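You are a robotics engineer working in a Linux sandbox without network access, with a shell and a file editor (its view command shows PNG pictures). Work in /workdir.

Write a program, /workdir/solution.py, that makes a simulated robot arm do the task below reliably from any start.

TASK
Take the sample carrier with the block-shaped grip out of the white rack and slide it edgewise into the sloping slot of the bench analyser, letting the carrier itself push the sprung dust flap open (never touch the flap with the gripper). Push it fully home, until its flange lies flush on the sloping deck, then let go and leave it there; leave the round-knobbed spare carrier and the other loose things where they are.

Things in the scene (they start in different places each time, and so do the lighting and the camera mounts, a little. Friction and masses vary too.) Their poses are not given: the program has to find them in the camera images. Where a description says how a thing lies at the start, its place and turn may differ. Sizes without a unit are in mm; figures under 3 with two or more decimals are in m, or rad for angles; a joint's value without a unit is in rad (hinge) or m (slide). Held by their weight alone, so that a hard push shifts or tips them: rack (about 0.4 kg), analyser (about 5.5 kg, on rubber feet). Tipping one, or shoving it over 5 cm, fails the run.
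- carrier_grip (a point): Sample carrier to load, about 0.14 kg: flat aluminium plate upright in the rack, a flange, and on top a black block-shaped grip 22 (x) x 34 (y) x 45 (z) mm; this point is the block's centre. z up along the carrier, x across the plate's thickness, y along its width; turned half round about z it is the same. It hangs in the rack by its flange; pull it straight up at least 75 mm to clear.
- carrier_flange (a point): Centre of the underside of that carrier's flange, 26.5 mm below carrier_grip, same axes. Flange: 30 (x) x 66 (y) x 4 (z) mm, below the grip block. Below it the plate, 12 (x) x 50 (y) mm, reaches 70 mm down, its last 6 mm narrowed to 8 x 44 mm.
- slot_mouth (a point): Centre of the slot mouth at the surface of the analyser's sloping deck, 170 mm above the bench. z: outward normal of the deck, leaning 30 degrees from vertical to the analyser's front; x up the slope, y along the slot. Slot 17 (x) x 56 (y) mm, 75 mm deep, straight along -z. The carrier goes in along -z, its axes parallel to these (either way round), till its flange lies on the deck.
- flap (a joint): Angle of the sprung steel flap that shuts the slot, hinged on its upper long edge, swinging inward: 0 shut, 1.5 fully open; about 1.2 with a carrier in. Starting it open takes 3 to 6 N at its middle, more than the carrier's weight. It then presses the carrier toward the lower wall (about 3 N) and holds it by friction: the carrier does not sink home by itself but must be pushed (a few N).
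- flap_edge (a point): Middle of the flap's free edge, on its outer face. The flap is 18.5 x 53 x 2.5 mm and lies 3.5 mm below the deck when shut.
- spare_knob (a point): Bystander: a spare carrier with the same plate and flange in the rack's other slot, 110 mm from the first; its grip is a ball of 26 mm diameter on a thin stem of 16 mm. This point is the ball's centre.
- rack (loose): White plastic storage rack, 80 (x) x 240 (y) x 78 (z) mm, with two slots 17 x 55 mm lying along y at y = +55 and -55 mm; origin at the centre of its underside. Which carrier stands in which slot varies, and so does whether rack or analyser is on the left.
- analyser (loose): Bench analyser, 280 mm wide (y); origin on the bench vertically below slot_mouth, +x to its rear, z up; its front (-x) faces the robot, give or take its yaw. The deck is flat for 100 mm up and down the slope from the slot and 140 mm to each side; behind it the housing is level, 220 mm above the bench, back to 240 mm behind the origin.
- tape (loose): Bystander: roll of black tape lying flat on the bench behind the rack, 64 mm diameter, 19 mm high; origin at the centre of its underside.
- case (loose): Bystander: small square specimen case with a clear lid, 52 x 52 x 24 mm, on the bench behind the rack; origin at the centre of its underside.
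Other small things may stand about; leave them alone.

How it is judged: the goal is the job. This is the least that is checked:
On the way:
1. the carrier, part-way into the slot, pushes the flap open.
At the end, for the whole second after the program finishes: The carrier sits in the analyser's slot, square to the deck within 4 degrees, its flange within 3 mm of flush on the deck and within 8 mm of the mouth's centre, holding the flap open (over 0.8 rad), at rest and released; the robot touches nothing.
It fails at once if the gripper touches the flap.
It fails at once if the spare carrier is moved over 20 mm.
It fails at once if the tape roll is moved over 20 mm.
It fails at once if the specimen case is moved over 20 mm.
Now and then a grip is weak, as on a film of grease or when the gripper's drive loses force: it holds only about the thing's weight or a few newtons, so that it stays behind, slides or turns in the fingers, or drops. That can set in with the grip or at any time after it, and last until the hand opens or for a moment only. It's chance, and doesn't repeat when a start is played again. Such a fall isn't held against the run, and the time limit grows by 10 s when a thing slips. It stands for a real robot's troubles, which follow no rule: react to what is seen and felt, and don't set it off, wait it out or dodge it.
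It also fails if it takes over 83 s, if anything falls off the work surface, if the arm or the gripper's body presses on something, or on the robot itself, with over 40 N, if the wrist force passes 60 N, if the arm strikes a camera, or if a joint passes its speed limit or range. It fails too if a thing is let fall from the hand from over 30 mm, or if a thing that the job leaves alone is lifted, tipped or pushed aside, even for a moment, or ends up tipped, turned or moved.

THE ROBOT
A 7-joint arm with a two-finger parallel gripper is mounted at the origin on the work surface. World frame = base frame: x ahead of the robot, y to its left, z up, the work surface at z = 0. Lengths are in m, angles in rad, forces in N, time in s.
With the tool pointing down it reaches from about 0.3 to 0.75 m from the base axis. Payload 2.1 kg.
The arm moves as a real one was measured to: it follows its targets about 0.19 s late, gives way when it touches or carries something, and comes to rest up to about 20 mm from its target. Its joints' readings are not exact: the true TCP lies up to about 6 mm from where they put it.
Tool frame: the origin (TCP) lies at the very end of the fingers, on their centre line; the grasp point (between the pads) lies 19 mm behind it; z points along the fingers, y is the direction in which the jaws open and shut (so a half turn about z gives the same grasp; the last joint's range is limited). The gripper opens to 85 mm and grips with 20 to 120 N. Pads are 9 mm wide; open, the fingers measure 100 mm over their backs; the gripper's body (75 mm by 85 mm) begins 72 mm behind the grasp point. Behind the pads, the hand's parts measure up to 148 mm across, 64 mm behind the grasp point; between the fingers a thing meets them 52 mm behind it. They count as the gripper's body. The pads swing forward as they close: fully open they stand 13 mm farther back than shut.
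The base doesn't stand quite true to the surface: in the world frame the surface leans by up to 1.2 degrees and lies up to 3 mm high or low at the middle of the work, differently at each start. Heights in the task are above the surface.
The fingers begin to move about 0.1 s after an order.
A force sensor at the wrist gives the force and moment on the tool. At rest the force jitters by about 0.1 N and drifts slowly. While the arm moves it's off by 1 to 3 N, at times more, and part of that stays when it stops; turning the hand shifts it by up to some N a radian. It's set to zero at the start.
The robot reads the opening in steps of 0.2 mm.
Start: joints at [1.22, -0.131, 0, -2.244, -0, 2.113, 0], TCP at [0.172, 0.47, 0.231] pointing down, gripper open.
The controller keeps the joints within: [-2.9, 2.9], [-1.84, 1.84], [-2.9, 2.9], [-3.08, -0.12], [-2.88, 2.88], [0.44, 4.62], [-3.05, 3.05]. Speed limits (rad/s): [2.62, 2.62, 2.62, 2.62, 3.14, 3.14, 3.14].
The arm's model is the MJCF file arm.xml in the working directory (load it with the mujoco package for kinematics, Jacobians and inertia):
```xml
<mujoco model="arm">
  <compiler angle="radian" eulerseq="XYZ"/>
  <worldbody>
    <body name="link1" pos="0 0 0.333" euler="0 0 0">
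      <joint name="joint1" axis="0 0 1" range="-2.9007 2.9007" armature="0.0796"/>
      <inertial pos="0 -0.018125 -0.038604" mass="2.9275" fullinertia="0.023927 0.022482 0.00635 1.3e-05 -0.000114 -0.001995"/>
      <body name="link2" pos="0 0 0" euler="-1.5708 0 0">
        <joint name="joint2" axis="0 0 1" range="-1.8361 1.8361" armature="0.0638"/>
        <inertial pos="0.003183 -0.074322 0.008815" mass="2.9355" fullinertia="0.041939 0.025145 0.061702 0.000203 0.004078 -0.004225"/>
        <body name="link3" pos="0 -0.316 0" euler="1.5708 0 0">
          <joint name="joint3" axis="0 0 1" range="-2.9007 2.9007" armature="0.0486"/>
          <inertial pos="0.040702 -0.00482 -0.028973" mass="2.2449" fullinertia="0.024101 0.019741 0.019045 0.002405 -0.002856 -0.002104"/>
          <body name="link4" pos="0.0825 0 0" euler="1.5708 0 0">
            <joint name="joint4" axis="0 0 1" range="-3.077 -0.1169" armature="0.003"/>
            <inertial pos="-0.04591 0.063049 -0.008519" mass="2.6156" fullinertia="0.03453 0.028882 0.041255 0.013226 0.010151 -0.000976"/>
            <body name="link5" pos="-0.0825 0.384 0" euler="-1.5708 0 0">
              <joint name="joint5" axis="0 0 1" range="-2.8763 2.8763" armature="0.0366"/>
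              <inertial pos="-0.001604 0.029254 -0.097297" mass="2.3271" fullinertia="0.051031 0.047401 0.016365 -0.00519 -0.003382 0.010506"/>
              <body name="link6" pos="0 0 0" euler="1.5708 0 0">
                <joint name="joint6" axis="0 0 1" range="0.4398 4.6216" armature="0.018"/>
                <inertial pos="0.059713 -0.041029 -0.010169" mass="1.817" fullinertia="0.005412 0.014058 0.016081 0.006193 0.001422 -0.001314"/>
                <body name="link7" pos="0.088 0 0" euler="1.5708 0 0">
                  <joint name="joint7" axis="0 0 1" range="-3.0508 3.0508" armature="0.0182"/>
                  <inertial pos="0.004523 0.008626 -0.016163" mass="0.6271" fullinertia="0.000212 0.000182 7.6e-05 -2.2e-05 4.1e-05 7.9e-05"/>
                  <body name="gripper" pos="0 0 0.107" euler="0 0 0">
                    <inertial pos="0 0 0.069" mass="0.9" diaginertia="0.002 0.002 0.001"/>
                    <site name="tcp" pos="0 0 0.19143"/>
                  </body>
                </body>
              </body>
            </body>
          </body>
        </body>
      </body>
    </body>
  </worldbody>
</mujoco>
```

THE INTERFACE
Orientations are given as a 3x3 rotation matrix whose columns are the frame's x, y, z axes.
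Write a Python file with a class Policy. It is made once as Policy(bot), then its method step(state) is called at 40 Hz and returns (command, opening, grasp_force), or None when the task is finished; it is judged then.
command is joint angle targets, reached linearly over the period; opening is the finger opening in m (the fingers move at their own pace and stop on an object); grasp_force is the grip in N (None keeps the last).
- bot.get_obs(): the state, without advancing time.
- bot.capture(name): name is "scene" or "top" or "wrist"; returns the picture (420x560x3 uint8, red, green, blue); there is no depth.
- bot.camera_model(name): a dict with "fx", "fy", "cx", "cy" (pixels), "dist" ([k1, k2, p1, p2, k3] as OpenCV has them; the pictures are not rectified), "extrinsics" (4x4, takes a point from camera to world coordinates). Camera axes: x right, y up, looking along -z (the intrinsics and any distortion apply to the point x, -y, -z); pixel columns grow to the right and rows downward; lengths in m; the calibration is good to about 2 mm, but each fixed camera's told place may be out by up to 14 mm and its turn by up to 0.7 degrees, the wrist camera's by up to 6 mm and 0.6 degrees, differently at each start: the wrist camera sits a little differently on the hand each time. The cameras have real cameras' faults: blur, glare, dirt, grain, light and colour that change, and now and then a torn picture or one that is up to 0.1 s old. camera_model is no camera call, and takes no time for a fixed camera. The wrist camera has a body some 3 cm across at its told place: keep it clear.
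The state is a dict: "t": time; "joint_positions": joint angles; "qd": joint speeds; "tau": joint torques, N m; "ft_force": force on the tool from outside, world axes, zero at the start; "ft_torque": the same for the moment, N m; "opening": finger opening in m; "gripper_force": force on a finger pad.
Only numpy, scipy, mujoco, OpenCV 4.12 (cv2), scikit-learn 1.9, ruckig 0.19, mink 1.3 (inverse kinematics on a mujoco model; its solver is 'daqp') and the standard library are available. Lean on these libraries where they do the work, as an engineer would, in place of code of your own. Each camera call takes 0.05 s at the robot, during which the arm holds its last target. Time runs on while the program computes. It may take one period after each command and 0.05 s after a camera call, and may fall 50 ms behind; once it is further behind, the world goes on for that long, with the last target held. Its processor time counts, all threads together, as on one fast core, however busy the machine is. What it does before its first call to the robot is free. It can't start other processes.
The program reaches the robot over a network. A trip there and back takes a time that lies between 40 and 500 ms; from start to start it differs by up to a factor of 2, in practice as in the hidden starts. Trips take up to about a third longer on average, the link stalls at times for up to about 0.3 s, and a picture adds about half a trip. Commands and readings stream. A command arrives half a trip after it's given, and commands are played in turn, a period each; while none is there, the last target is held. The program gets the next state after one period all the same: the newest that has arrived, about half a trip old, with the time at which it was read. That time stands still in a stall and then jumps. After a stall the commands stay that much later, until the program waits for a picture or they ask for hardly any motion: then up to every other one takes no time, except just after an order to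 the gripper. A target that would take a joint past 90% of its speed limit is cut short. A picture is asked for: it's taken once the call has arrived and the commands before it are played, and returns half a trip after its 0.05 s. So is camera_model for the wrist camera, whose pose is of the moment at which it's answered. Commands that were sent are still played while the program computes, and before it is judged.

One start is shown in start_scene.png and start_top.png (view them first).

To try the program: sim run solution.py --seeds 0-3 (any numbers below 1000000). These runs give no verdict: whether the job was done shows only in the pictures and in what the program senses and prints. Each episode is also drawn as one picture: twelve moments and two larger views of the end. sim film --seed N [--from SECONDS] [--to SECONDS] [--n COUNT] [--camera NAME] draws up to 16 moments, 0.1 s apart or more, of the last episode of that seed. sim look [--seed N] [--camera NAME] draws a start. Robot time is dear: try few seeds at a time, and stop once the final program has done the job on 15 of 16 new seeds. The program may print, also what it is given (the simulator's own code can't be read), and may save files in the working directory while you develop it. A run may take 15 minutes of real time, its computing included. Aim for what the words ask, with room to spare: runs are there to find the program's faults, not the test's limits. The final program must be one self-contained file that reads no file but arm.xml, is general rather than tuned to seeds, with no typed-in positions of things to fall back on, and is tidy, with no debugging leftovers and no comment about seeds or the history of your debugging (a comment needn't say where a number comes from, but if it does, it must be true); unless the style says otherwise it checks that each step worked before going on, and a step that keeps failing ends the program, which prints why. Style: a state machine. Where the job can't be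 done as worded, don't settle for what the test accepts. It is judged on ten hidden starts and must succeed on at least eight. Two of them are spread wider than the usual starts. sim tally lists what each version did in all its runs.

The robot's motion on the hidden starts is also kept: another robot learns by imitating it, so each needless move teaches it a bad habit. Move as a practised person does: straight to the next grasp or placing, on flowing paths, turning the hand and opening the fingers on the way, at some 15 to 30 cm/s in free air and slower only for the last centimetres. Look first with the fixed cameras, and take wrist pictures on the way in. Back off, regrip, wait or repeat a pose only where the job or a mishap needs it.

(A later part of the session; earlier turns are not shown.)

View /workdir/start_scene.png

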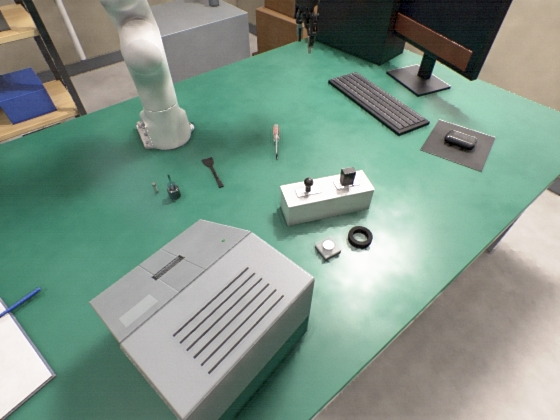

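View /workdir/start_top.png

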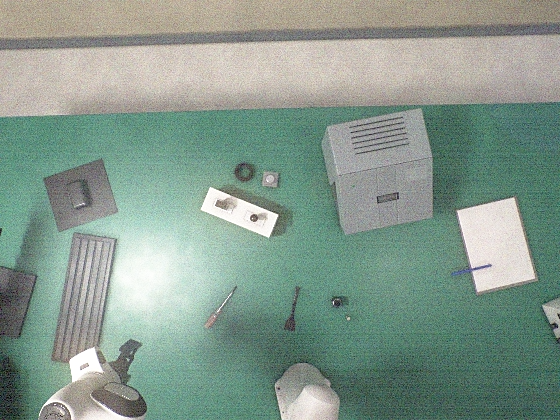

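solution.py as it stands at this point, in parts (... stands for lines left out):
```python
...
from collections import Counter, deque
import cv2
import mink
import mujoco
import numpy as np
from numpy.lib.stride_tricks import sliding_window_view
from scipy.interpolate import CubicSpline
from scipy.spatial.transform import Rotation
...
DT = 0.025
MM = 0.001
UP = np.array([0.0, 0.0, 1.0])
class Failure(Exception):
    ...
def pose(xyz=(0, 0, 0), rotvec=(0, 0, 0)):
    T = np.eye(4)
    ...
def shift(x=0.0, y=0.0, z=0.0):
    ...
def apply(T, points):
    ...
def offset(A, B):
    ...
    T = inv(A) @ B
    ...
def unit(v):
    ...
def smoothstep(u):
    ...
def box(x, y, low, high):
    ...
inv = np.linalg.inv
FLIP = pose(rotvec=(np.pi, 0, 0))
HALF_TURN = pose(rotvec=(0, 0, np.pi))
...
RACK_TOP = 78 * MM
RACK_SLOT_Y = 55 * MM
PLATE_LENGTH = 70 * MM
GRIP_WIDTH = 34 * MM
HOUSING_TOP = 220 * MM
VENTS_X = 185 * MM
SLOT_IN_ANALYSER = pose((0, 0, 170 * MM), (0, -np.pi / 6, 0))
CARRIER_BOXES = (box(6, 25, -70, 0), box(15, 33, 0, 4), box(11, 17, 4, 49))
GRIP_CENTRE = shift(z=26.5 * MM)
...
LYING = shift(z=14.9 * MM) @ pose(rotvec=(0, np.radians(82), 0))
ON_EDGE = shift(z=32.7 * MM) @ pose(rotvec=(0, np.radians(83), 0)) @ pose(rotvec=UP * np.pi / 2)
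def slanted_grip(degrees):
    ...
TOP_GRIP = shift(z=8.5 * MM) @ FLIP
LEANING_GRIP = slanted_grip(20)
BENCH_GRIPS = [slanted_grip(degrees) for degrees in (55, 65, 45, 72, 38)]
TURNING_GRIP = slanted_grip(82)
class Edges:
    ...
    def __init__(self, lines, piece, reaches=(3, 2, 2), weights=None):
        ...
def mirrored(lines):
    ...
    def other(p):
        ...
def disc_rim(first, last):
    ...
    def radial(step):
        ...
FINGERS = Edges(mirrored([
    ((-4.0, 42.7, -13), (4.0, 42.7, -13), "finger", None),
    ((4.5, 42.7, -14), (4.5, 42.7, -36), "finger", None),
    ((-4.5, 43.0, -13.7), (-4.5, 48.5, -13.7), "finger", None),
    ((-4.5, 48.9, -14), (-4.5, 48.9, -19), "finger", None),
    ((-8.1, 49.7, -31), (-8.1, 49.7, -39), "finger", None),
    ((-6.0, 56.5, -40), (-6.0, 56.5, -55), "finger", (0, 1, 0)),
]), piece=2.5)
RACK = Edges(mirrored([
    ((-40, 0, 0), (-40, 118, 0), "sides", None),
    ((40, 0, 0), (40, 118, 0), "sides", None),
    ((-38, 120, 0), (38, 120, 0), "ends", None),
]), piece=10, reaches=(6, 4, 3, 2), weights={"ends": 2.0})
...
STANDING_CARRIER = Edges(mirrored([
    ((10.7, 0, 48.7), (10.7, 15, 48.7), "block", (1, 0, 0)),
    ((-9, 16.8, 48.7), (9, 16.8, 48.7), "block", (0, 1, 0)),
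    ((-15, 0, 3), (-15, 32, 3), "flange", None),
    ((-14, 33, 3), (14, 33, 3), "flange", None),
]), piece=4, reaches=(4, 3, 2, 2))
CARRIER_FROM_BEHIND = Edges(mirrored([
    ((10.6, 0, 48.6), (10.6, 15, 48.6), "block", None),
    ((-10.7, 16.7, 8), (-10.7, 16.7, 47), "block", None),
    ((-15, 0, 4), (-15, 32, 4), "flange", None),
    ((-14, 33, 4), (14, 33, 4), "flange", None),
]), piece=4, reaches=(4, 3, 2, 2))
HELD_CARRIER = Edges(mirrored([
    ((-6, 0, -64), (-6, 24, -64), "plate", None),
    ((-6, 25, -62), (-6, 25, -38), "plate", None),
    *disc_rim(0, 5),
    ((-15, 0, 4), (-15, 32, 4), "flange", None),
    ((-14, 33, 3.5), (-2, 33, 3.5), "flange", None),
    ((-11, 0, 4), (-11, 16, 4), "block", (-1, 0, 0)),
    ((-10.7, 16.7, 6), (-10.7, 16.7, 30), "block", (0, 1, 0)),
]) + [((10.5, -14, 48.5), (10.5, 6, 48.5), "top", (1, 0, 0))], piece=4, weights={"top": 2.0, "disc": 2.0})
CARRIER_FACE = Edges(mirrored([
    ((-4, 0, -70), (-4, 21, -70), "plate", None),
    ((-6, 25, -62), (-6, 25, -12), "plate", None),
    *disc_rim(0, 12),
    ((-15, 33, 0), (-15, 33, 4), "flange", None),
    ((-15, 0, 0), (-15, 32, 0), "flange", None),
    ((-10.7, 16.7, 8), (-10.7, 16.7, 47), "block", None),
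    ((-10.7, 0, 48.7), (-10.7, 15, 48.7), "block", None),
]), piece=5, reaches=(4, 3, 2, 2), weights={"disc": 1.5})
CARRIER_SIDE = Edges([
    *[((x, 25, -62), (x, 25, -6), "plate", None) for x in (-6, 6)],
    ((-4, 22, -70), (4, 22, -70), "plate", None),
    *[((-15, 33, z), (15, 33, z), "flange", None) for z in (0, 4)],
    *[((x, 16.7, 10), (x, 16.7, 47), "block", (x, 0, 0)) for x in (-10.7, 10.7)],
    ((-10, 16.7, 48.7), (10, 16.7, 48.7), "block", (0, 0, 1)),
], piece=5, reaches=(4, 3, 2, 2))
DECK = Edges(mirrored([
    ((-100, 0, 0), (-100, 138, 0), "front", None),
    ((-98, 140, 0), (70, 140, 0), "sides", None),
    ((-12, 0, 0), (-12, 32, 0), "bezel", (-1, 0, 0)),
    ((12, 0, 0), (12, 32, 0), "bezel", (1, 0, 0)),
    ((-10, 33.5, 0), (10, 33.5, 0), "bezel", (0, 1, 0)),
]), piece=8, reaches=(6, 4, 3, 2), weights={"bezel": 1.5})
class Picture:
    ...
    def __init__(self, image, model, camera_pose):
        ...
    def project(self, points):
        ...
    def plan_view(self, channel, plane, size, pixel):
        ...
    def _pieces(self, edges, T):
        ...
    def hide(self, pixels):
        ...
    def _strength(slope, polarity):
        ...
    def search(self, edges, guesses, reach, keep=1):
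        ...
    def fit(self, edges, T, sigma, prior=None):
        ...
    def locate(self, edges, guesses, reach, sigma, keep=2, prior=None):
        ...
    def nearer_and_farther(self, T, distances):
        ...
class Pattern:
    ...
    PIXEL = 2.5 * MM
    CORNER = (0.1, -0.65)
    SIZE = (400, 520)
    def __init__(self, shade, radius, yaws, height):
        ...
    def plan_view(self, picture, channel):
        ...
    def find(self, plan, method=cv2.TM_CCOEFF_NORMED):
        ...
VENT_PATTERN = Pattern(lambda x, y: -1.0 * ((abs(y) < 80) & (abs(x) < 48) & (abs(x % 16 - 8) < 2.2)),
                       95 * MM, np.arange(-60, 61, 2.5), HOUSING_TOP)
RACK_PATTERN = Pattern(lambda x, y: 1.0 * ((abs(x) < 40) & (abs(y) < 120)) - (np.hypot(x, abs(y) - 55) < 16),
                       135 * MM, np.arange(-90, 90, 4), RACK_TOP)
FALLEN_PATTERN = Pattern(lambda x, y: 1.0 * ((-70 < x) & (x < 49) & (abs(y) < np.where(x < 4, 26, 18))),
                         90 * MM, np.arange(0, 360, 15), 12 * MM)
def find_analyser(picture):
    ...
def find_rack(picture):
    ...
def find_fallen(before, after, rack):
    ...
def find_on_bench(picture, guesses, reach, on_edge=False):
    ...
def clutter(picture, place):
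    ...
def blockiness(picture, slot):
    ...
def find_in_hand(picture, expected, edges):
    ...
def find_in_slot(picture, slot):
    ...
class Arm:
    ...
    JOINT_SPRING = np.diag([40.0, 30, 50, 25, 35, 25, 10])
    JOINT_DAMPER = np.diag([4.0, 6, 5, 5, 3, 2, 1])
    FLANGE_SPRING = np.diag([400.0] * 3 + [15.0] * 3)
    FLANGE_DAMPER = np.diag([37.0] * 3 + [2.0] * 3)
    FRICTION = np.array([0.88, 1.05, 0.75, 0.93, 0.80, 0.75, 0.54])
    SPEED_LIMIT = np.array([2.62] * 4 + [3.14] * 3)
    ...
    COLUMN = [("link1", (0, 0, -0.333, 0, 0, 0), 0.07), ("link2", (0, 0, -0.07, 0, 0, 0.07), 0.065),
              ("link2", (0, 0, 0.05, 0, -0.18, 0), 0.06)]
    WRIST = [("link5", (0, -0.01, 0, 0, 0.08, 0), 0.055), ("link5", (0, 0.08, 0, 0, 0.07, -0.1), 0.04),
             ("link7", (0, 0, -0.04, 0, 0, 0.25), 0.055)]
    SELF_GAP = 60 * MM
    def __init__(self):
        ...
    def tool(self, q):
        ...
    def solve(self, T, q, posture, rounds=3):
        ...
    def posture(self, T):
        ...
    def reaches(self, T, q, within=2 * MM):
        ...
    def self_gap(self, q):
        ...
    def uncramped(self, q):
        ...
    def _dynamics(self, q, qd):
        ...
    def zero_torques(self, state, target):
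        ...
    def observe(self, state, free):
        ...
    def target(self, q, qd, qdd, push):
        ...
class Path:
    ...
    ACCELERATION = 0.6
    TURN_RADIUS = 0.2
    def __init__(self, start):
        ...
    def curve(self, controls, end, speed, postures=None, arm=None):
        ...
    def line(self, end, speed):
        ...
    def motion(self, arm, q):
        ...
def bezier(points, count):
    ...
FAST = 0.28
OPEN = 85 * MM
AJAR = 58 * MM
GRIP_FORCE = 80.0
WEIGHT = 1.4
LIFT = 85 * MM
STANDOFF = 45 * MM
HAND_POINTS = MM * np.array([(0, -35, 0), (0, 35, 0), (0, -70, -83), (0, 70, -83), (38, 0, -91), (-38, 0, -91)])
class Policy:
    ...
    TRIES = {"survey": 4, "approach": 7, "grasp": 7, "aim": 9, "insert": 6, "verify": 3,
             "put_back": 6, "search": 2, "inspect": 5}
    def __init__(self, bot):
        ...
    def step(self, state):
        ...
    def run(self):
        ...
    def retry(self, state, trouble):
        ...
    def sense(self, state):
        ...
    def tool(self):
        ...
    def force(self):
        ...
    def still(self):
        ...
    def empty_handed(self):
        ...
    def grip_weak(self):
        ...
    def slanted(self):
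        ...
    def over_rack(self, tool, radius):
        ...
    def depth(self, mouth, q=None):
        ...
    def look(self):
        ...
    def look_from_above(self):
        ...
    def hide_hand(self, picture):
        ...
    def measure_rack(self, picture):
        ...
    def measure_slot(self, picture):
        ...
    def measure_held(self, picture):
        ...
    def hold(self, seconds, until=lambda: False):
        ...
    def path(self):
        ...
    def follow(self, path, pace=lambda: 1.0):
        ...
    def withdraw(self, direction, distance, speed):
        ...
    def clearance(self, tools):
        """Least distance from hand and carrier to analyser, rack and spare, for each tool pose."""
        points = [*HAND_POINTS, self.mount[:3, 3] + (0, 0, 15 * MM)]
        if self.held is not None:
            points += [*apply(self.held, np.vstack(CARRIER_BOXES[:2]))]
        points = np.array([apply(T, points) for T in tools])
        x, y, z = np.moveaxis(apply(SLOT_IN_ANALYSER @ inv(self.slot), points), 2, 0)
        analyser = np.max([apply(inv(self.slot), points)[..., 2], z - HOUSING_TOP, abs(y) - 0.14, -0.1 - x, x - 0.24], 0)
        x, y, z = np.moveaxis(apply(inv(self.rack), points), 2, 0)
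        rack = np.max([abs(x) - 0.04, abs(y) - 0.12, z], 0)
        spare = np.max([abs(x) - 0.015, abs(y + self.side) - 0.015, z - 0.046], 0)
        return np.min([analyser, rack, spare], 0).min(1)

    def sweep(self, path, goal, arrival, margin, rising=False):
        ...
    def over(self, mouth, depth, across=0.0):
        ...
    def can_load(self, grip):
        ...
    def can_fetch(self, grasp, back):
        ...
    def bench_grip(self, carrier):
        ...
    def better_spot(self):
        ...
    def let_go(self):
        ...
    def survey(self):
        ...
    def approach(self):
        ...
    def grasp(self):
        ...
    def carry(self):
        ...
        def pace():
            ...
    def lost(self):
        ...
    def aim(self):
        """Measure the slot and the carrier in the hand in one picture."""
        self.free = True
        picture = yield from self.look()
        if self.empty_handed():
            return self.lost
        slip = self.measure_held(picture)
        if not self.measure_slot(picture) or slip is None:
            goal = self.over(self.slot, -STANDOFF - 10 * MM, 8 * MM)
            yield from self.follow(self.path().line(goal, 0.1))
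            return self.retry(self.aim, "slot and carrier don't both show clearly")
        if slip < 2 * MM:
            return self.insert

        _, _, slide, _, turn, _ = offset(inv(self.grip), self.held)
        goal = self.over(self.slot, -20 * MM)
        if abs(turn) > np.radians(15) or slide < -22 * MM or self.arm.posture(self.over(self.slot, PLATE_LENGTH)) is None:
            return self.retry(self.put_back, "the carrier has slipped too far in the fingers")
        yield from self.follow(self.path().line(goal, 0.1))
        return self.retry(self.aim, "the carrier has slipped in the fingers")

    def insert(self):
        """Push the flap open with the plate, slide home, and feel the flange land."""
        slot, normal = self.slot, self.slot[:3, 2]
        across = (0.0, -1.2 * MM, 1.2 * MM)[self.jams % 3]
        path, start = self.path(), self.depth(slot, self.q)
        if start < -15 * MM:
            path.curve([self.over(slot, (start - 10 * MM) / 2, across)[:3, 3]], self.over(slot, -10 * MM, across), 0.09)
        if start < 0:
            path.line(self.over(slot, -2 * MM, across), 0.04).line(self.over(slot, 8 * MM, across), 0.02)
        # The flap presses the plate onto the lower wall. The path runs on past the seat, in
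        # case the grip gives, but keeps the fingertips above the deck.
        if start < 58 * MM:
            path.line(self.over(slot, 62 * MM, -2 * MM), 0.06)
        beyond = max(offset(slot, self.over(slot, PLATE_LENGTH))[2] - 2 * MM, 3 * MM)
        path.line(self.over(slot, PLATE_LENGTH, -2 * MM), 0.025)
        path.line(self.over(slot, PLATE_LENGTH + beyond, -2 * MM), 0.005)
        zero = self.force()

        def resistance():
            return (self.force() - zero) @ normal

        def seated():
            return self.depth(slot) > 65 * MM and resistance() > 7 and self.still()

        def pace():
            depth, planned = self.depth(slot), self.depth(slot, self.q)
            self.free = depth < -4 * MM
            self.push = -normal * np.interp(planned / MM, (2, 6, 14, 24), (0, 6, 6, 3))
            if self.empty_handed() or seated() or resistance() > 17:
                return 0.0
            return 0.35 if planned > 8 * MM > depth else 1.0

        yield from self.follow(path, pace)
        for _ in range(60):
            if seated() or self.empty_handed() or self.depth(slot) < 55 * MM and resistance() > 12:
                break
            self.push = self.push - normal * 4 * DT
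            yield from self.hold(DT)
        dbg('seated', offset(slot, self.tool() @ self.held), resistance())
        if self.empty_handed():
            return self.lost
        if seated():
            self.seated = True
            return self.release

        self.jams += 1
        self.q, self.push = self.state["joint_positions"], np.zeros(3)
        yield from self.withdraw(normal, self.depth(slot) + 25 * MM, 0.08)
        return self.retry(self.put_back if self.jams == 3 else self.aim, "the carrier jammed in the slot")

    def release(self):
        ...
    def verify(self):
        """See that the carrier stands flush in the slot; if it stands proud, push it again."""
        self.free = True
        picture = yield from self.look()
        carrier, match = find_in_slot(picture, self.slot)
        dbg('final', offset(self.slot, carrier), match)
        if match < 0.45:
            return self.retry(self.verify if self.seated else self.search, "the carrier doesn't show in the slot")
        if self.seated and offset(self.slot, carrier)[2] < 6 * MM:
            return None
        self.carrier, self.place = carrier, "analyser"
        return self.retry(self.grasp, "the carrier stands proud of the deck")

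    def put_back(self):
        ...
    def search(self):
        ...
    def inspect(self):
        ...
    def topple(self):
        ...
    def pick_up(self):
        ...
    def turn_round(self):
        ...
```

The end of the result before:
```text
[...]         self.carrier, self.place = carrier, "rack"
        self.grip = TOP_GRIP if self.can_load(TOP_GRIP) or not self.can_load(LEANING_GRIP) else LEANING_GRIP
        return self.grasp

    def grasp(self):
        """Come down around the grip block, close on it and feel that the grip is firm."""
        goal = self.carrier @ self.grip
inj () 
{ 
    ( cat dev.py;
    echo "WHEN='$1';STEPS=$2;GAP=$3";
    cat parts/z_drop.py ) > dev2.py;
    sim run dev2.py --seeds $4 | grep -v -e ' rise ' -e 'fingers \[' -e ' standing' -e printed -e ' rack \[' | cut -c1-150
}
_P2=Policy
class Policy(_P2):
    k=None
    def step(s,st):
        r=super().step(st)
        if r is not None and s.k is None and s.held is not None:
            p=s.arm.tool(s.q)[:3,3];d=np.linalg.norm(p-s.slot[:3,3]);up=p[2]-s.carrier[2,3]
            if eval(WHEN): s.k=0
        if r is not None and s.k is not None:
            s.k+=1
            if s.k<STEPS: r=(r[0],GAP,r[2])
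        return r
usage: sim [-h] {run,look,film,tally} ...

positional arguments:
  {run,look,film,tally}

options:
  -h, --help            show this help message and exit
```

```bash
cd /workdir && python - <<'E'
p='parts/d_policy.py';s=open(p).read()
old=s[s.index("        for _ in range(60):\n"):s.index("        dbg('seated'")]
new='''        for _ in range(110):
            stuck = resistance() > (12 if self.depth(slot) < 55 * MM else 20) and self.depth(slot) <= 65 * MM
            if seated() or stuck or self.empty_handed():
                break
            self.push = self.push - normal * 5 * DT
            yield from self.hold(DT)
'''
s=s.replace(old,new)
s=s.replace('''        if abs(turn) > np.radians(15) or slide < -22 * MM or self.arm.posture(self.over(self.slot, PLATE_LENGTH)) is None:
''','''        in_reach = self.arm.posture(self.over(self.slot, PLATE_LENGTH)) is not None
        if abs(turn) > np.radians(15) or slide < -22 * MM or not in_reach:
''')
s=s.replace('''        analyser = np.max([apply(inv(self.slot), points)[..., 2], z - HOUSING_TOP, abs(y) - 0.14, -0.1 - x, x - 0.24], 0)
''','''        above_deck = apply(inv(self.slot), points)[..., 2]
        analyser = np.max([above_deck, z - HOUSING_TOP, abs(y) - 0.14, -0.1 - x, x - 0.24], 0)
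''')
open(p,'w').write(s)
E
cat > mk.sh <<'E'
cat parts/a_head.py parts/b_vision.py parts/c_arm.py parts/d_policy.py > sol0.py
grep -v '^ *dbg(' sol0.py > solution.py
cat sol0.py parts/z_dev.py > dev.py
E
sh mk.sh; grep -n dbg solution.py; awk 'length>120{print FILENAME": "FNR": "length}' solution.py; python -c "import solution"; python -m pyflakes solution.py 2>&1 | head
(cat dev.py; echo "DEPTH=-.008;GAP=.0339"; cat parts/z_weak.py) > dev2.py; sim run dev2.py --seeds 25 | cut -c1-160
```

```text
seed 25: ran (27.07 s, 0.68 s of it while the program computed)
  peaks (forces smoothed over 0.04 s; joint_speed as a share of its limit): {'wrist_N': 19.13, 'joint_speed': 0.3}
  printed:
    0.9 fingers [ 2.4   2.87  0.54 -0.17 -0.1  -0.17] {'finger': 0.9}
    0.9 rise 1.0 0.076
    5.4 rack [10.99 -2.33  6.83 -0.66  0.48 -0.75] {'ends': 1.0, 'sides': 0.98}
    5.4 standing [ 0.21  0.57 -0.04  0.01 -0.06 -0.02] [{'block': 1.0, 'flange': 0.97}, {'block': 0.31, 'flange': 0.83}]
    7.5 grasp [ 0.55  0.44 -0.87 -0.06  0.07 -0.02] 0.032 81.591
    7.5 rise 1.0 0.025
    11.1 held [ 0.88 -0.81 -1.07  0.04  0.34 -0.05] 0.91
    11.1 slot [  9.36  -5.17 -10.35  -0.44   0.73   0.5 ] {'bezel': 1.0, 'front': 0.91, 'sides': 1.0}
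      pad 79.5 0.031920000000000004
      pad 3.4 0.033896
      pad 4.4 0.033896
      pad 4.9 0.033896
      pad 5.1 0.033896
      pad 3.6 0.033896
      pad 3.7 0.033896
      pad 3.7 0.033896
      pad 4.0 0.033896
      pad 4.3 0.033896
    16.6 seated [-6.98 -2.15 -5.4  -0.18  0.98 -0.04] 6.319
      pad 5.2 0.033896
      pad 3.5 0.033896
      pad 3.7 0.033896
    18.4 s: the carrier jammed in the slot; next: aim.
    18.9 held [ 3.5   0.49  4.71 -0.02 -0.57  0.01] 0.86
    18.9 slot [-0.71  0.35  0.56  0.07 -0.16  0.05] {'bezel': 1.0, 'front': 0.91, 'sides': 0.93}
      pad 3.6 0.033896
      pad 3.6 0.033896
    19.6 s: the carrier has slipped in the fingers; next: aim.
    20.2 held [-0.22 -0.1   0.44 -0.01 -0.08  0.01] 0.852
    20.2 slot [ 0.11  0.2  -0.24  0.08 -0.11 -0.  ] {'bezel': 1.0, 'front': 0.91, 'sides': 1.0}
      pad 3.6 0.033896
      pad 3.6 0.033896
      pad 4.0 0.033896
      pad 3.8 0.033896
      pad 3.7 0.033896
      pad 3.7 0.033896
    23.6 seated [-2.2  -0.57 -0.88 -0.12  0.05  0.04] 7.676
    25.6 final [-2.52 -0.57  0.7   0.02 -0.07 -0.15] 0.983
    Done: the carrier is home in the analyser.
    /workdir/data/r_1799222685682760505.pkl
seed 25 drawn, picture: /workdir/pics/film_69_25.png
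1 run
```

```bash
cd /workdir && cat show.py | head -60; python - <<'E'
import pickle,numpy as np,solution as S
np.set_printoptions(precision=1,suppress=True,linewidth=160)
d=pickle.load(open('data/r_1799222685682760505.pkl','rb'));a=S.Arm()
p=[x for x in d['pics'] if x['st']['t']>16][0]
slot,held=p['slot'],p['held']
z=None
for i,(st,cmd,q,b,push,op) in enumerate(d['log']):
    if 11<st['t']<17.2 and i%6==0:
        if z is None:z=st['ft_force']
        print(round(st['t'],2),S.offset(slot,a.tool(st['joint_positions'])@held)[:3]*1e3,S.offset(slot,a.tool(q)@held)[:3]*1e3,(st['ft_force']-z)@slot[:3,:3],push@slot[:3,:3])
E
```

```text
import sys,pickle,glob
from sol0 import *
from dv import *
from pl import plot
def load(f): return pickle.load(open(f,'rb'))
def pics(fs,first=2):
    rows=[[p['im'][...,::-1] for p in load(f)['pics'][first:]] for f in fs];n=max(map(len,rows))
    cv2.imwrite('m.png',np.hstack([np.vstack(r+[r[0]*0]*(n-len(r))) for r in rows]))
def trace(f,fn='m2.png',t0=0):
    d=load(f);L=d['log'][int(t0*40):];arm=Arm();S=d['end']['slot'];H=d['end'].get('lastheld',d['end']['held']);t=np.arange(len(L))/40+t0
    tip=lambda q:(inv(S)@arm.tool(q)@H@shift(z=-.07))[:3,3]*1e3
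    a=np.array([tip(l[0]['joint_positions']) for l in L]);r=np.array([tip(l[2]) for l in L])
    F=np.array([l[0]['ft_force'] for l in L])@S[:3,:3];Tq=np.array([l[0]['ft_torque'] for l in L])@S[:3,:3]
    plot([('tip xy, ref',t,np.clip(np.c_[a[:,:2],r[:,:2]],-8,8).T),('tip z',t,np.clip([a[:,2],r[:,2]],-80,60)),('F slot',t,F.T),('T',t,Tq.T),
     ('open/gripF',t,[[l[0]['opening']*1e3 for l in L],[l[0]['gripper_force'] for l in L]]),('bias',t,np.array([l[3] for l in L]).T),
     ('speed',t[1:],[np.linalg.norm(np.diff([arm.tool(l[k] if k else l[0]['joint_positions'])[:3,3] for l in L],axis=0),axis=1)*40 for k in(0,2)])],fn)
if __name__=='__main__':
    fs=sys.argv[1:];pics(fs);trace(fs[0])
    np.set_printoptions(precision=2,suppress=True)
    for f in fs: print(np.array([p['zero'] for p in load(f)['pics'][2:]]))
11.23 [ -5.9   2.7 122.6] [ -5.9   2.7 122.6] [0. 0. 0.] [0. 0. 0.]
11.39 [ -5.9   2.7 122.6] [ -5.2   2.4 120.2] [-0.1 -0.  -0. ] [0. 0. 0.]
11.53 [ -5.9   2.7 122.6] [ -2.8   1.3 109.6] [ 0.2 -0.1  0.2] [0. 0. 0.]
11.68 [ -5.9   2.6 121.9] [-0.9  0.4 96.3] [0.3 0.1 0.5] [0. 0. 0.]
11.83 [ -4.6   1.9 115.6] [-0.   0.  83.7] [-0.5 -0.   0.5] [0. 0. 0.]
11.97 [ -2.2   1.  104.2] [ 0.  -0.  76.1] [0.7 0.3 0.2] [0. 0. 0.]
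12.1 [-0.6  0.3 93.3] [ 0.  -0.  71.2] [ 0.1 -0.4 -0.8] [0. 0. 0.]
12.28 [ 0.3  0.1 79.9] [-0.  -0.  68.1] [-0.2 -0.1 -0.3] [0. 0. 0.]
12.41 [ 0.3  0.2 74.5] [-0.  -0.  65.1] [ 0.4 -0.2 -0.9] [-0.   0.  -3.5]
12.54 [ 0.4  0.3 70.8] [-0.  -0.  61.6] [ 0.4 -0.4 -0. ] [-0.  0. -6.]
12.72 [ 0.3  0.2 67.1] [-0.2 -0.  56.4] [ 0.2 -0.8  2.4] [-0.  0. -6.]
12.88 [ 0.9 -0.1 65.4] [-0.3 -0.  53.3] [ 0.3 -0.6  6.4] [-0.   0.  -5.3]
13.03 [ 2.  -0.2 61.3] [-0.5  0.  50. ] [ 0.7 -1.   8.7] [ 0.   0.  -4.4]
13.18 [ 4.9 -0.3 60. ] [-0.7  0.  42.9] [ 0.9 -0.8  9.1] [-0.  0. -3.]
13.32 [ 6.7 -0.2 58.8] [-1.  -0.  33.9] [ 1.6 -1.   9.5] [-0.  0. -3.]
13.45 [ 8.2 -0.2 57.3] [-1.4  0.  24.9] [ 1.9 -1.3 11. ] [-0.  0. -3.]
13.63 [11.1 -0.  55.6] [-1.7 -0.  15.9] [ 0.  -2.4 17.4] [-0.  0. -3.]
13.78 [13.8  0.1 54.6] [-2.  -0.   9.2] [ 1.5 -2.9 20.1] [-0.  0. -3.]
13.92 [15.2 -0.1 47.6] [-2.  -0.   7.9] [ 3.3 -1.   5.3] [-0.   0.  -3.3]
14.08 [ 7.9 -1.2 22. ] [-2.  -0.   7.9] [ 0.2 -0.9  3.1] [ 0.  0. -4.]
14.21 [ 0.5 -1.3  7.9] [-2.  -0.   7.9] [ 0.5 -0.2 -0.2] [ 0.   0.  -4.8]
14.37 [-3.1 -0.8  2.4] [-2.  -0.   7.9] [ 0.6 -0.2  1.2] [ 0.   0.  -5.5]
14.53 [-3.1 -0.8  2.2] [-2.  -0.   7.9] [ 0.  -0.5  1.3] [ 0.   0.  -6.2]
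14.68 [-3.1 -0.8  2.1] [-2.  -0.   7.9] [ 0.3 -0.4  1.4] [ 0.  0. -7.]
14.82 [-3.3 -0.9  1.8] [-2.  -0.   7.9] [0.2 0.2 0.9] [ 0.  -0.  -7.8]
14.95 [-4. -1.  1.] [-2.  -0.   7.9] [0.6 0.2 1.3] [ 0.  -0.  -8.5]
15.13 [-5.  -1.4 -0.6] [-2.  -0.   7.9] [0.3 0.1 1. ] [ 0.  -0.  -9.2]
15.26 [-5.6 -1.6 -1.7] [-2.  -0.   7.9] [0.4 0.1 1.1] [  0.  -0. -10.]
15.38 [-6.2 -1.9 -2.7] [-2.  -0.   7.9] [0.2 0.2 0.9] [ -0.   -0.  -10.8]
15.57 [-6.9 -2.  -4.1] [-2.  -0.   7.9] [ 0.5 -0.3  1. ] [ -0.   -0.  -11.5]
15.72 [-6.9 -2.  -4.9] [-2.  -0.   7.9] [0.6 0.4 1. ] [ -0.   -0.  -12.3]
15.88 [-6.9 -2.1 -5.3] [-2.  -0.   7.9] [-0.7 -0.6  4.1] [ -0.  -0. -13.]
16.03 [-6.9 -2.1 -5.3] [-2.  -0.   7.9] [-0.6 -0.3  4.1] [ -0.    0.  -13.8]
16.18 [-6.9 -2.1 -5.3] [-2.  -0.   7.9] [-0.4 -0.4  4.9] [ -0.    0.  -14.5]
16.32 [-6.9 -2.1 -5.3] [-2.  -0.   7.9] [-0.5 -0.6  5.6] [ -0.    0.  -15.3]
16.47 [-7.  -2.1 -5.3] [-2.  -0.   7.9] [-0.5 -0.5  6.2] [ -0.   0. -16.]
16.62 [-7.  -2.2 -5.4] [-2.  -0.   7.9] [-0.5 -0.6  7. ] [ -0.    0.  -16.8]
16.77 [-7.  -2.2 -5.5] [-7.  -2.2 -5.2] [-0.3 -0.4  7.6] [0. 0. 0.]
16.91 [-7.  -2.2 -5.5] [-7.  -2.2 -0.2] [-0.2 -0.5  8.1] [0. 0. 0.]
17.08 [-6.8 -2.  -5.4] [-7.  -2.2 11.3] [-2.1 -1.2  6.2] [0. 0. 0.]
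```

```bash
cd /workdir && python - <<'E'
p='parts/d_policy.py';s=open(p).read()
s=s.replace("for _ in range(110):","for _ in range(round(3.5 / DT)):")
s=s.replace('''        if seated():
            self.seated = True
            return self.release
''','''        self.seated = seated()
        if self.depth(slot) > 65 * MM:
            return self.release
''')
s=s.replace('''"""See that the carrier stands flush in the slot; if it stands proud, push it again."""''','''"""See that the carrier stands flush in the slot; if not, or if it wasn't felt to land, push it again."""''')
s=s.replace('"the carrier stands proud of the deck"','"the carrier may stand proud of the deck"')
open(p,'w').write(s)
E
sh mk.sh; sim run solution.py --seeds 100-103 | cut -c1-160
```

```text
seed 100: ran (20.07 s, 0.42 s of it while the program computed)
  peaks (forces smoothed over 0.04 s; joint_speed as a share of its limit): {'wrist_N': 10.94, 'joint_speed': 0.39}
  printed:
    Done: the carrier is home in the analyser.
seed 101: ran (19.58 s, 0.38 s of it while the program computed)
  peaks (forces smoothed over 0.04 s; joint_speed as a share of its limit): {'wrist_N': 14.48, 'joint_speed': 0.35}
  printed:
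    Done: the carrier is home in the analyser.
seed 102: ran (20.65 s, 0.38 s of it while the program computed)
  peaks (forces smoothed over 0.04 s; joint_speed as a share of its limit): {'wrist_N': 12.03, 'joint_speed': 0.34}
  printed:
    Done: the carrier is home in the analyser.
seed 103: ran (18.07 s, 0.42 s of it while the program computed)
  peaks (forces smoothed over 0.04 s; joint_speed as a share of its limit): {'wrist_N': 8.49, 'joint_speed': 0.37}
  printed:
    Done: the carrier is home in the analyser.
seed 100 drawn, picture: /workdir/pics/film_73_100.png
seed 101 drawn, picture: /workdir/pics/film_73_101.png
seed 102 drawn, picture: /workdir/pics/film_73_102.png
seed 103 drawn, picture: /workdir/pics/film_73_103.png
4 run
```

View /workdir/pics/film_73_101.png

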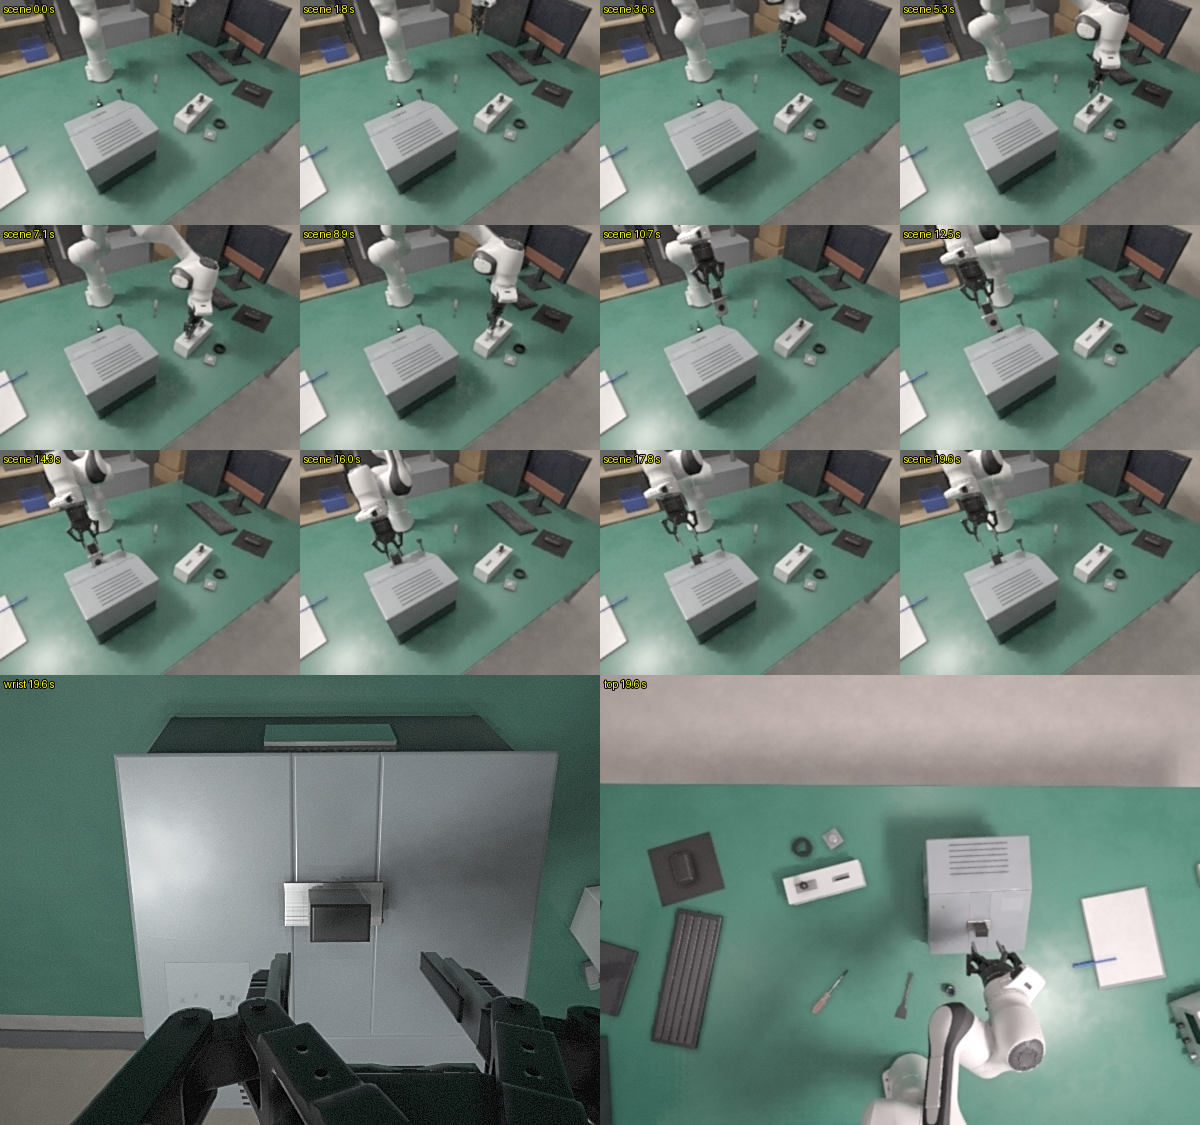

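```bash
cd /workdir && python - <<'E'
import ast,re,collections
src=open('solution.py').read();t=ast.parse(src)
words=collections.Counter(re.findall(r'\w+',src))
defs=set()
for n in ast.walk(t):
    if isinstance(n,(ast.FunctionDef,ast.ClassDef)):defs.add(n.name)
    if isinstance(n,ast.Name) and isinstance(n.ctx,ast.Store):defs.add(n.id)
    if isinstance(n,ast.Attribute) and isinstance(n.ctx,ast.Store):defs.add(n.attr)
    if isinstance(n,ast.alias):defs.add((n.asname or n.name).split('.')[0])
print('once:',[d for d in defs if words[d]<2])
for f in ast.walk(t):
    if isinstance(f,ast.FunctionDef):
        st={n.id for n in ast.walk(f) if isinstance(n,ast.Name) and isinstance(n.ctx,ast.Store)}|{a.arg for a in f.args.args}
        ld={n.id for n in ast.walk(f) if isinstance(n,ast.Name) and isinstance(n.ctx,ast.Load)}
        if st-ld-{'_','self'}:print(f.name,st-ld)
E
grep -n -i -E 'seed|debug|dbg|open\(|pickle' solution.py; awk 'length>120{print FNR}' solution.py; wc -l solution.py
```

```text
once: []
604:            seed = knots[-1] if before is None or guide is None else knots[-1] + guide - before
605:            knots.append(arm.solve(T, seed.clip(arm.low + 0.05, arm.high - 0.05), seed if guide is None else guide))
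1217 solution.py
```

```bash
cd /workdir && sim run solution.py --seeds 104-109 | grep -v printed | cut -c1-160
```

```text
seed 104: ran (19.45 s, 0.48 s of it while the program computed)
  peaks (forces smoothed over 0.04 s; joint_speed as a share of its limit): {'wrist_N': 8.78, 'joint_speed': 0.45}
    Done: the carrier is home in the analyser.
seed 105: ran (24.78 s, 0.54 s of it while the program computed)
  peaks (forces smoothed over 0.04 s; joint_speed as a share of its limit): {'wrist_N': 8.66, 'joint_speed': 0.28}
    8.1 s: the grip has gone weak; next: put_back.
    Done: the carrier is home in the analyser.
seed 106: ran (19.99 s, 0.42 s of it while the program computed)
  peaks (forces smoothed over 0.04 s; joint_speed as a share of its limit): {'wrist_N': 11.38, 'joint_speed': 0.36}
    Done: the carrier is home in the analyser.
seed 107: ran (17.74 s, 0.39 s of it while the program computed)
  peaks (forces smoothed over 0.04 s; joint_speed as a share of its limit): {'wrist_N': 12.97, 'joint_speed': 0.29}
    Done: the carrier is home in the analyser.
seed 108: ran (19.18 s, 0.47 s of it while the program computed)
  peaks (forces smoothed over 0.04 s; joint_speed as a share of its limit): {'wrist_N': 9.9, 'joint_speed': 0.44}
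    11.9 s: the carrier has slipped in the fingers; next: aim.
    Done: the carrier is home in the analyser.
seed 109: ran (19.59 s, 0.39 s of it while the program computed)
  peaks (forces smoothed over 0.04 s; joint_speed as a share of its limit): {'wrist_N': 13.97, 'joint_speed': 0.35}
    Done: the carrier is home in the analyser.
seed 104 drawn, picture: /workdir/pics/film_79_104.png
seed 105 drawn, picture: /workdir/pics/film_79_105.png
seed 106 drawn, picture: /workdir/pics/film_79_106.png
seed 107 drawn, picture: /workdir/pics/film_79_107.png
seed 108 drawn, picture: /workdir/pics/film_79_108.png
seed 109 drawn, picture: /workdir/pics/film_79_109.png
6 run
```

```bash
cd /workdir && sim run solution.py --seeds 110-115 | grep -v printed | cut -c1-160; sim tally | tail -4
```

View /workdir/pics/film_79_105.png

```text
seed 110: ran (23.03 s, 0.53 s of it while the program computed)
  peaks (forces smoothed over 0.04 s; joint_speed as a share of its limit): {'wrist_N': 12.89, 'joint_speed': 0.31}
    7.0 s: the grip has gone weak; next: put_back.
    Done: the carrier is home in the analyser.
seed 111: ran (20.87 s, 0.45 s of it while the program computed)
  peaks (forces smoothed over 0.04 s; joint_speed as a share of its limit): {'wrist_N': 14.08, 'joint_speed': 0.37}
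    Done: the carrier is home in the analyser.
seed 112: ran (19.37 s, 0.45 s of it while the program computed)
  peaks (forces smoothed over 0.04 s; joint_speed as a share of its limit): {'wrist_N': 10.74, 'joint_speed': 0.38}
    Done: the carrier is home in the analyser.
seed 113: ran (19.21 s, 0.59 s of it while the program computed)
  peaks (forces smoothed over 0.04 s; joint_speed as a share of its limit): {'wrist_N': 13.35, 'joint_speed': 0.31}
    11.9 s: the carrier has slipped in the fingers; next: aim.
    Done: the carrier is home in the analyser.
seed 114: ran (23.07 s, 0.52 s of it while the program computed)
  peaks (forces smoothed over 0.04 s; joint_speed as a share of its limit): {'wrist_N': 17.61, 'joint_speed': 0.33}
    7.7 s: the grip has gone weak; next: put_back.
    8.8 s: the carrier slipped out of the fingers; next: approach.
    Done: the carrier is home in the analyser.
seed 115: ran (19.56 s, 0.4 s of it while the program computed)
  peaks (forces smoothed over 0.04 s; joint_speed as a share of its limit): {'wrist_N': 8.78, 'joint_speed': 0.37}
    Done: the carrier is home in the analyser.
seed 110 drawn, picture: /workdir/pics/film_85_110.png
seed 111 drawn, picture: /workdir/pics/film_85_111.png
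seed 112 drawn, picture: /workdir/pics/film_85_112.png
seed 113 drawn, picture: /workdir/pics/film_85_113.png
seed 114 drawn, picture: /workdir/pics/film_85_114.png
seed 115 drawn, picture: /workdir/pics/film_85_115.png
6 run
version 28, dev2.py: 1 runs, on seeds 26; peak wrist force 5 N, highest fall 70 mm, largest shift of a thing to be left alone 6 mm
version 29, dev2.py: 1 runs, on seeds 25; peak wrist force 19 N, highest fall 0 mm, largest shift of a thing to be left alone 0 mm
version 30, dev2.py: 1 runs, on seeds 25; peak wrist force 19 N, highest fall 0 mm, largest shift of a thing to be left alone 0 mm
version 31, solution.py as it stands: 16 runs, on seeds 100-115; peak wrist force 18 N, highest fall 0 mm, largest shift of a thing to be left alone 2 mm
```

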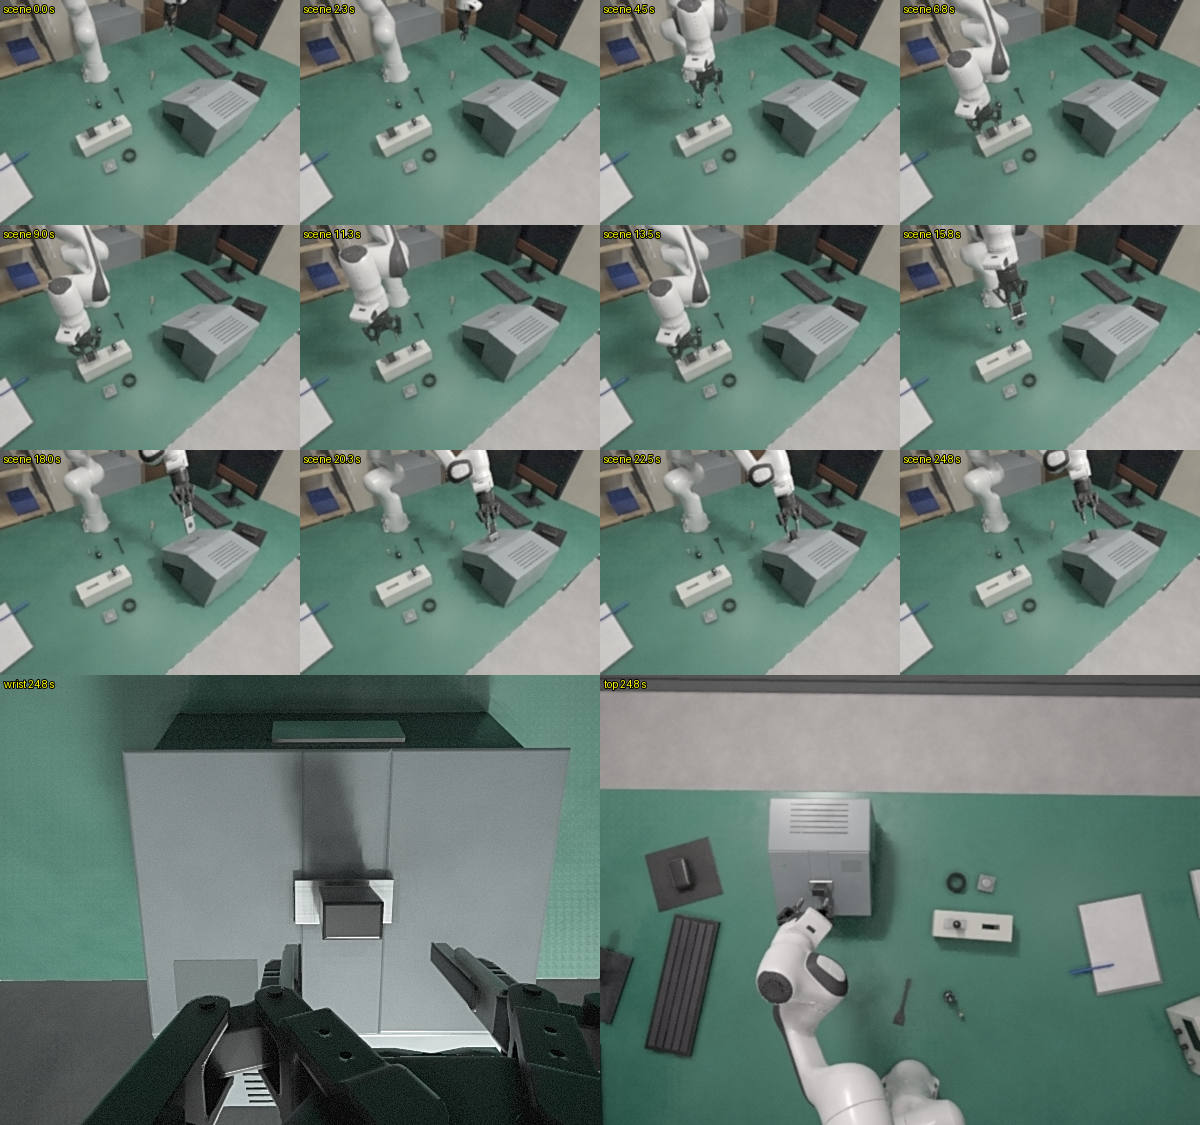

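```bash
cd /workdir && python - <<'E'
import cv2,glob,numpy as np
t=[]
for s in range(100,116):
    im=cv2.imread(glob.glob(f'pics/film_*_{s}.png')[0]);c=im[790:1010,190:490].copy()
    cv2.putText(c,str(s),(4,18),0,.6,(0,255,255),2);t.append(c)
cv2.imwrite('m.png',np.vstack([np.hstack(t[i:i+4]) for i in range(0,16,4)]))
E
sim film --seed 114 --from 6.5 --to 13 --n 16 --camera wrist
```

View /workdir/m.png

```text
picture: /workdir/pics/part_2_114.png
```

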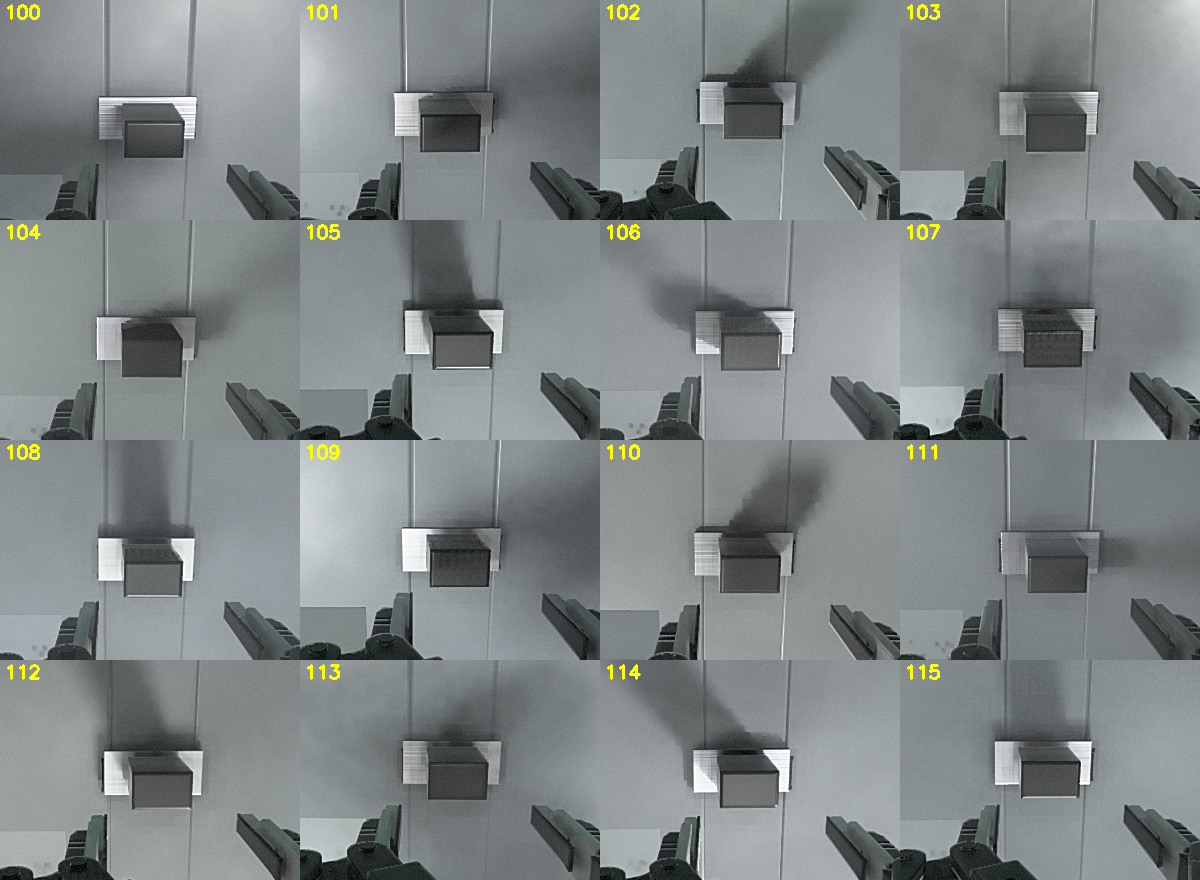

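View /workdir/pics/part_2_114.png

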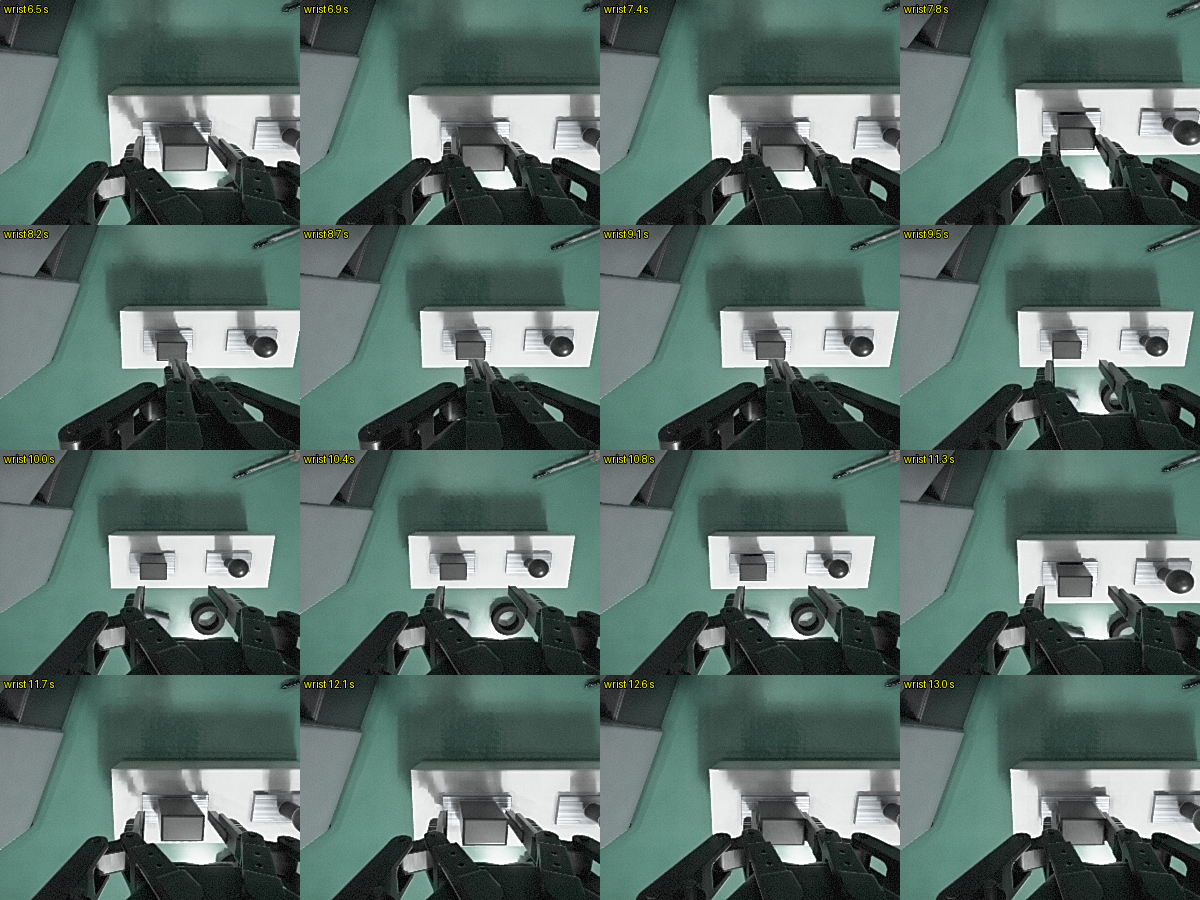

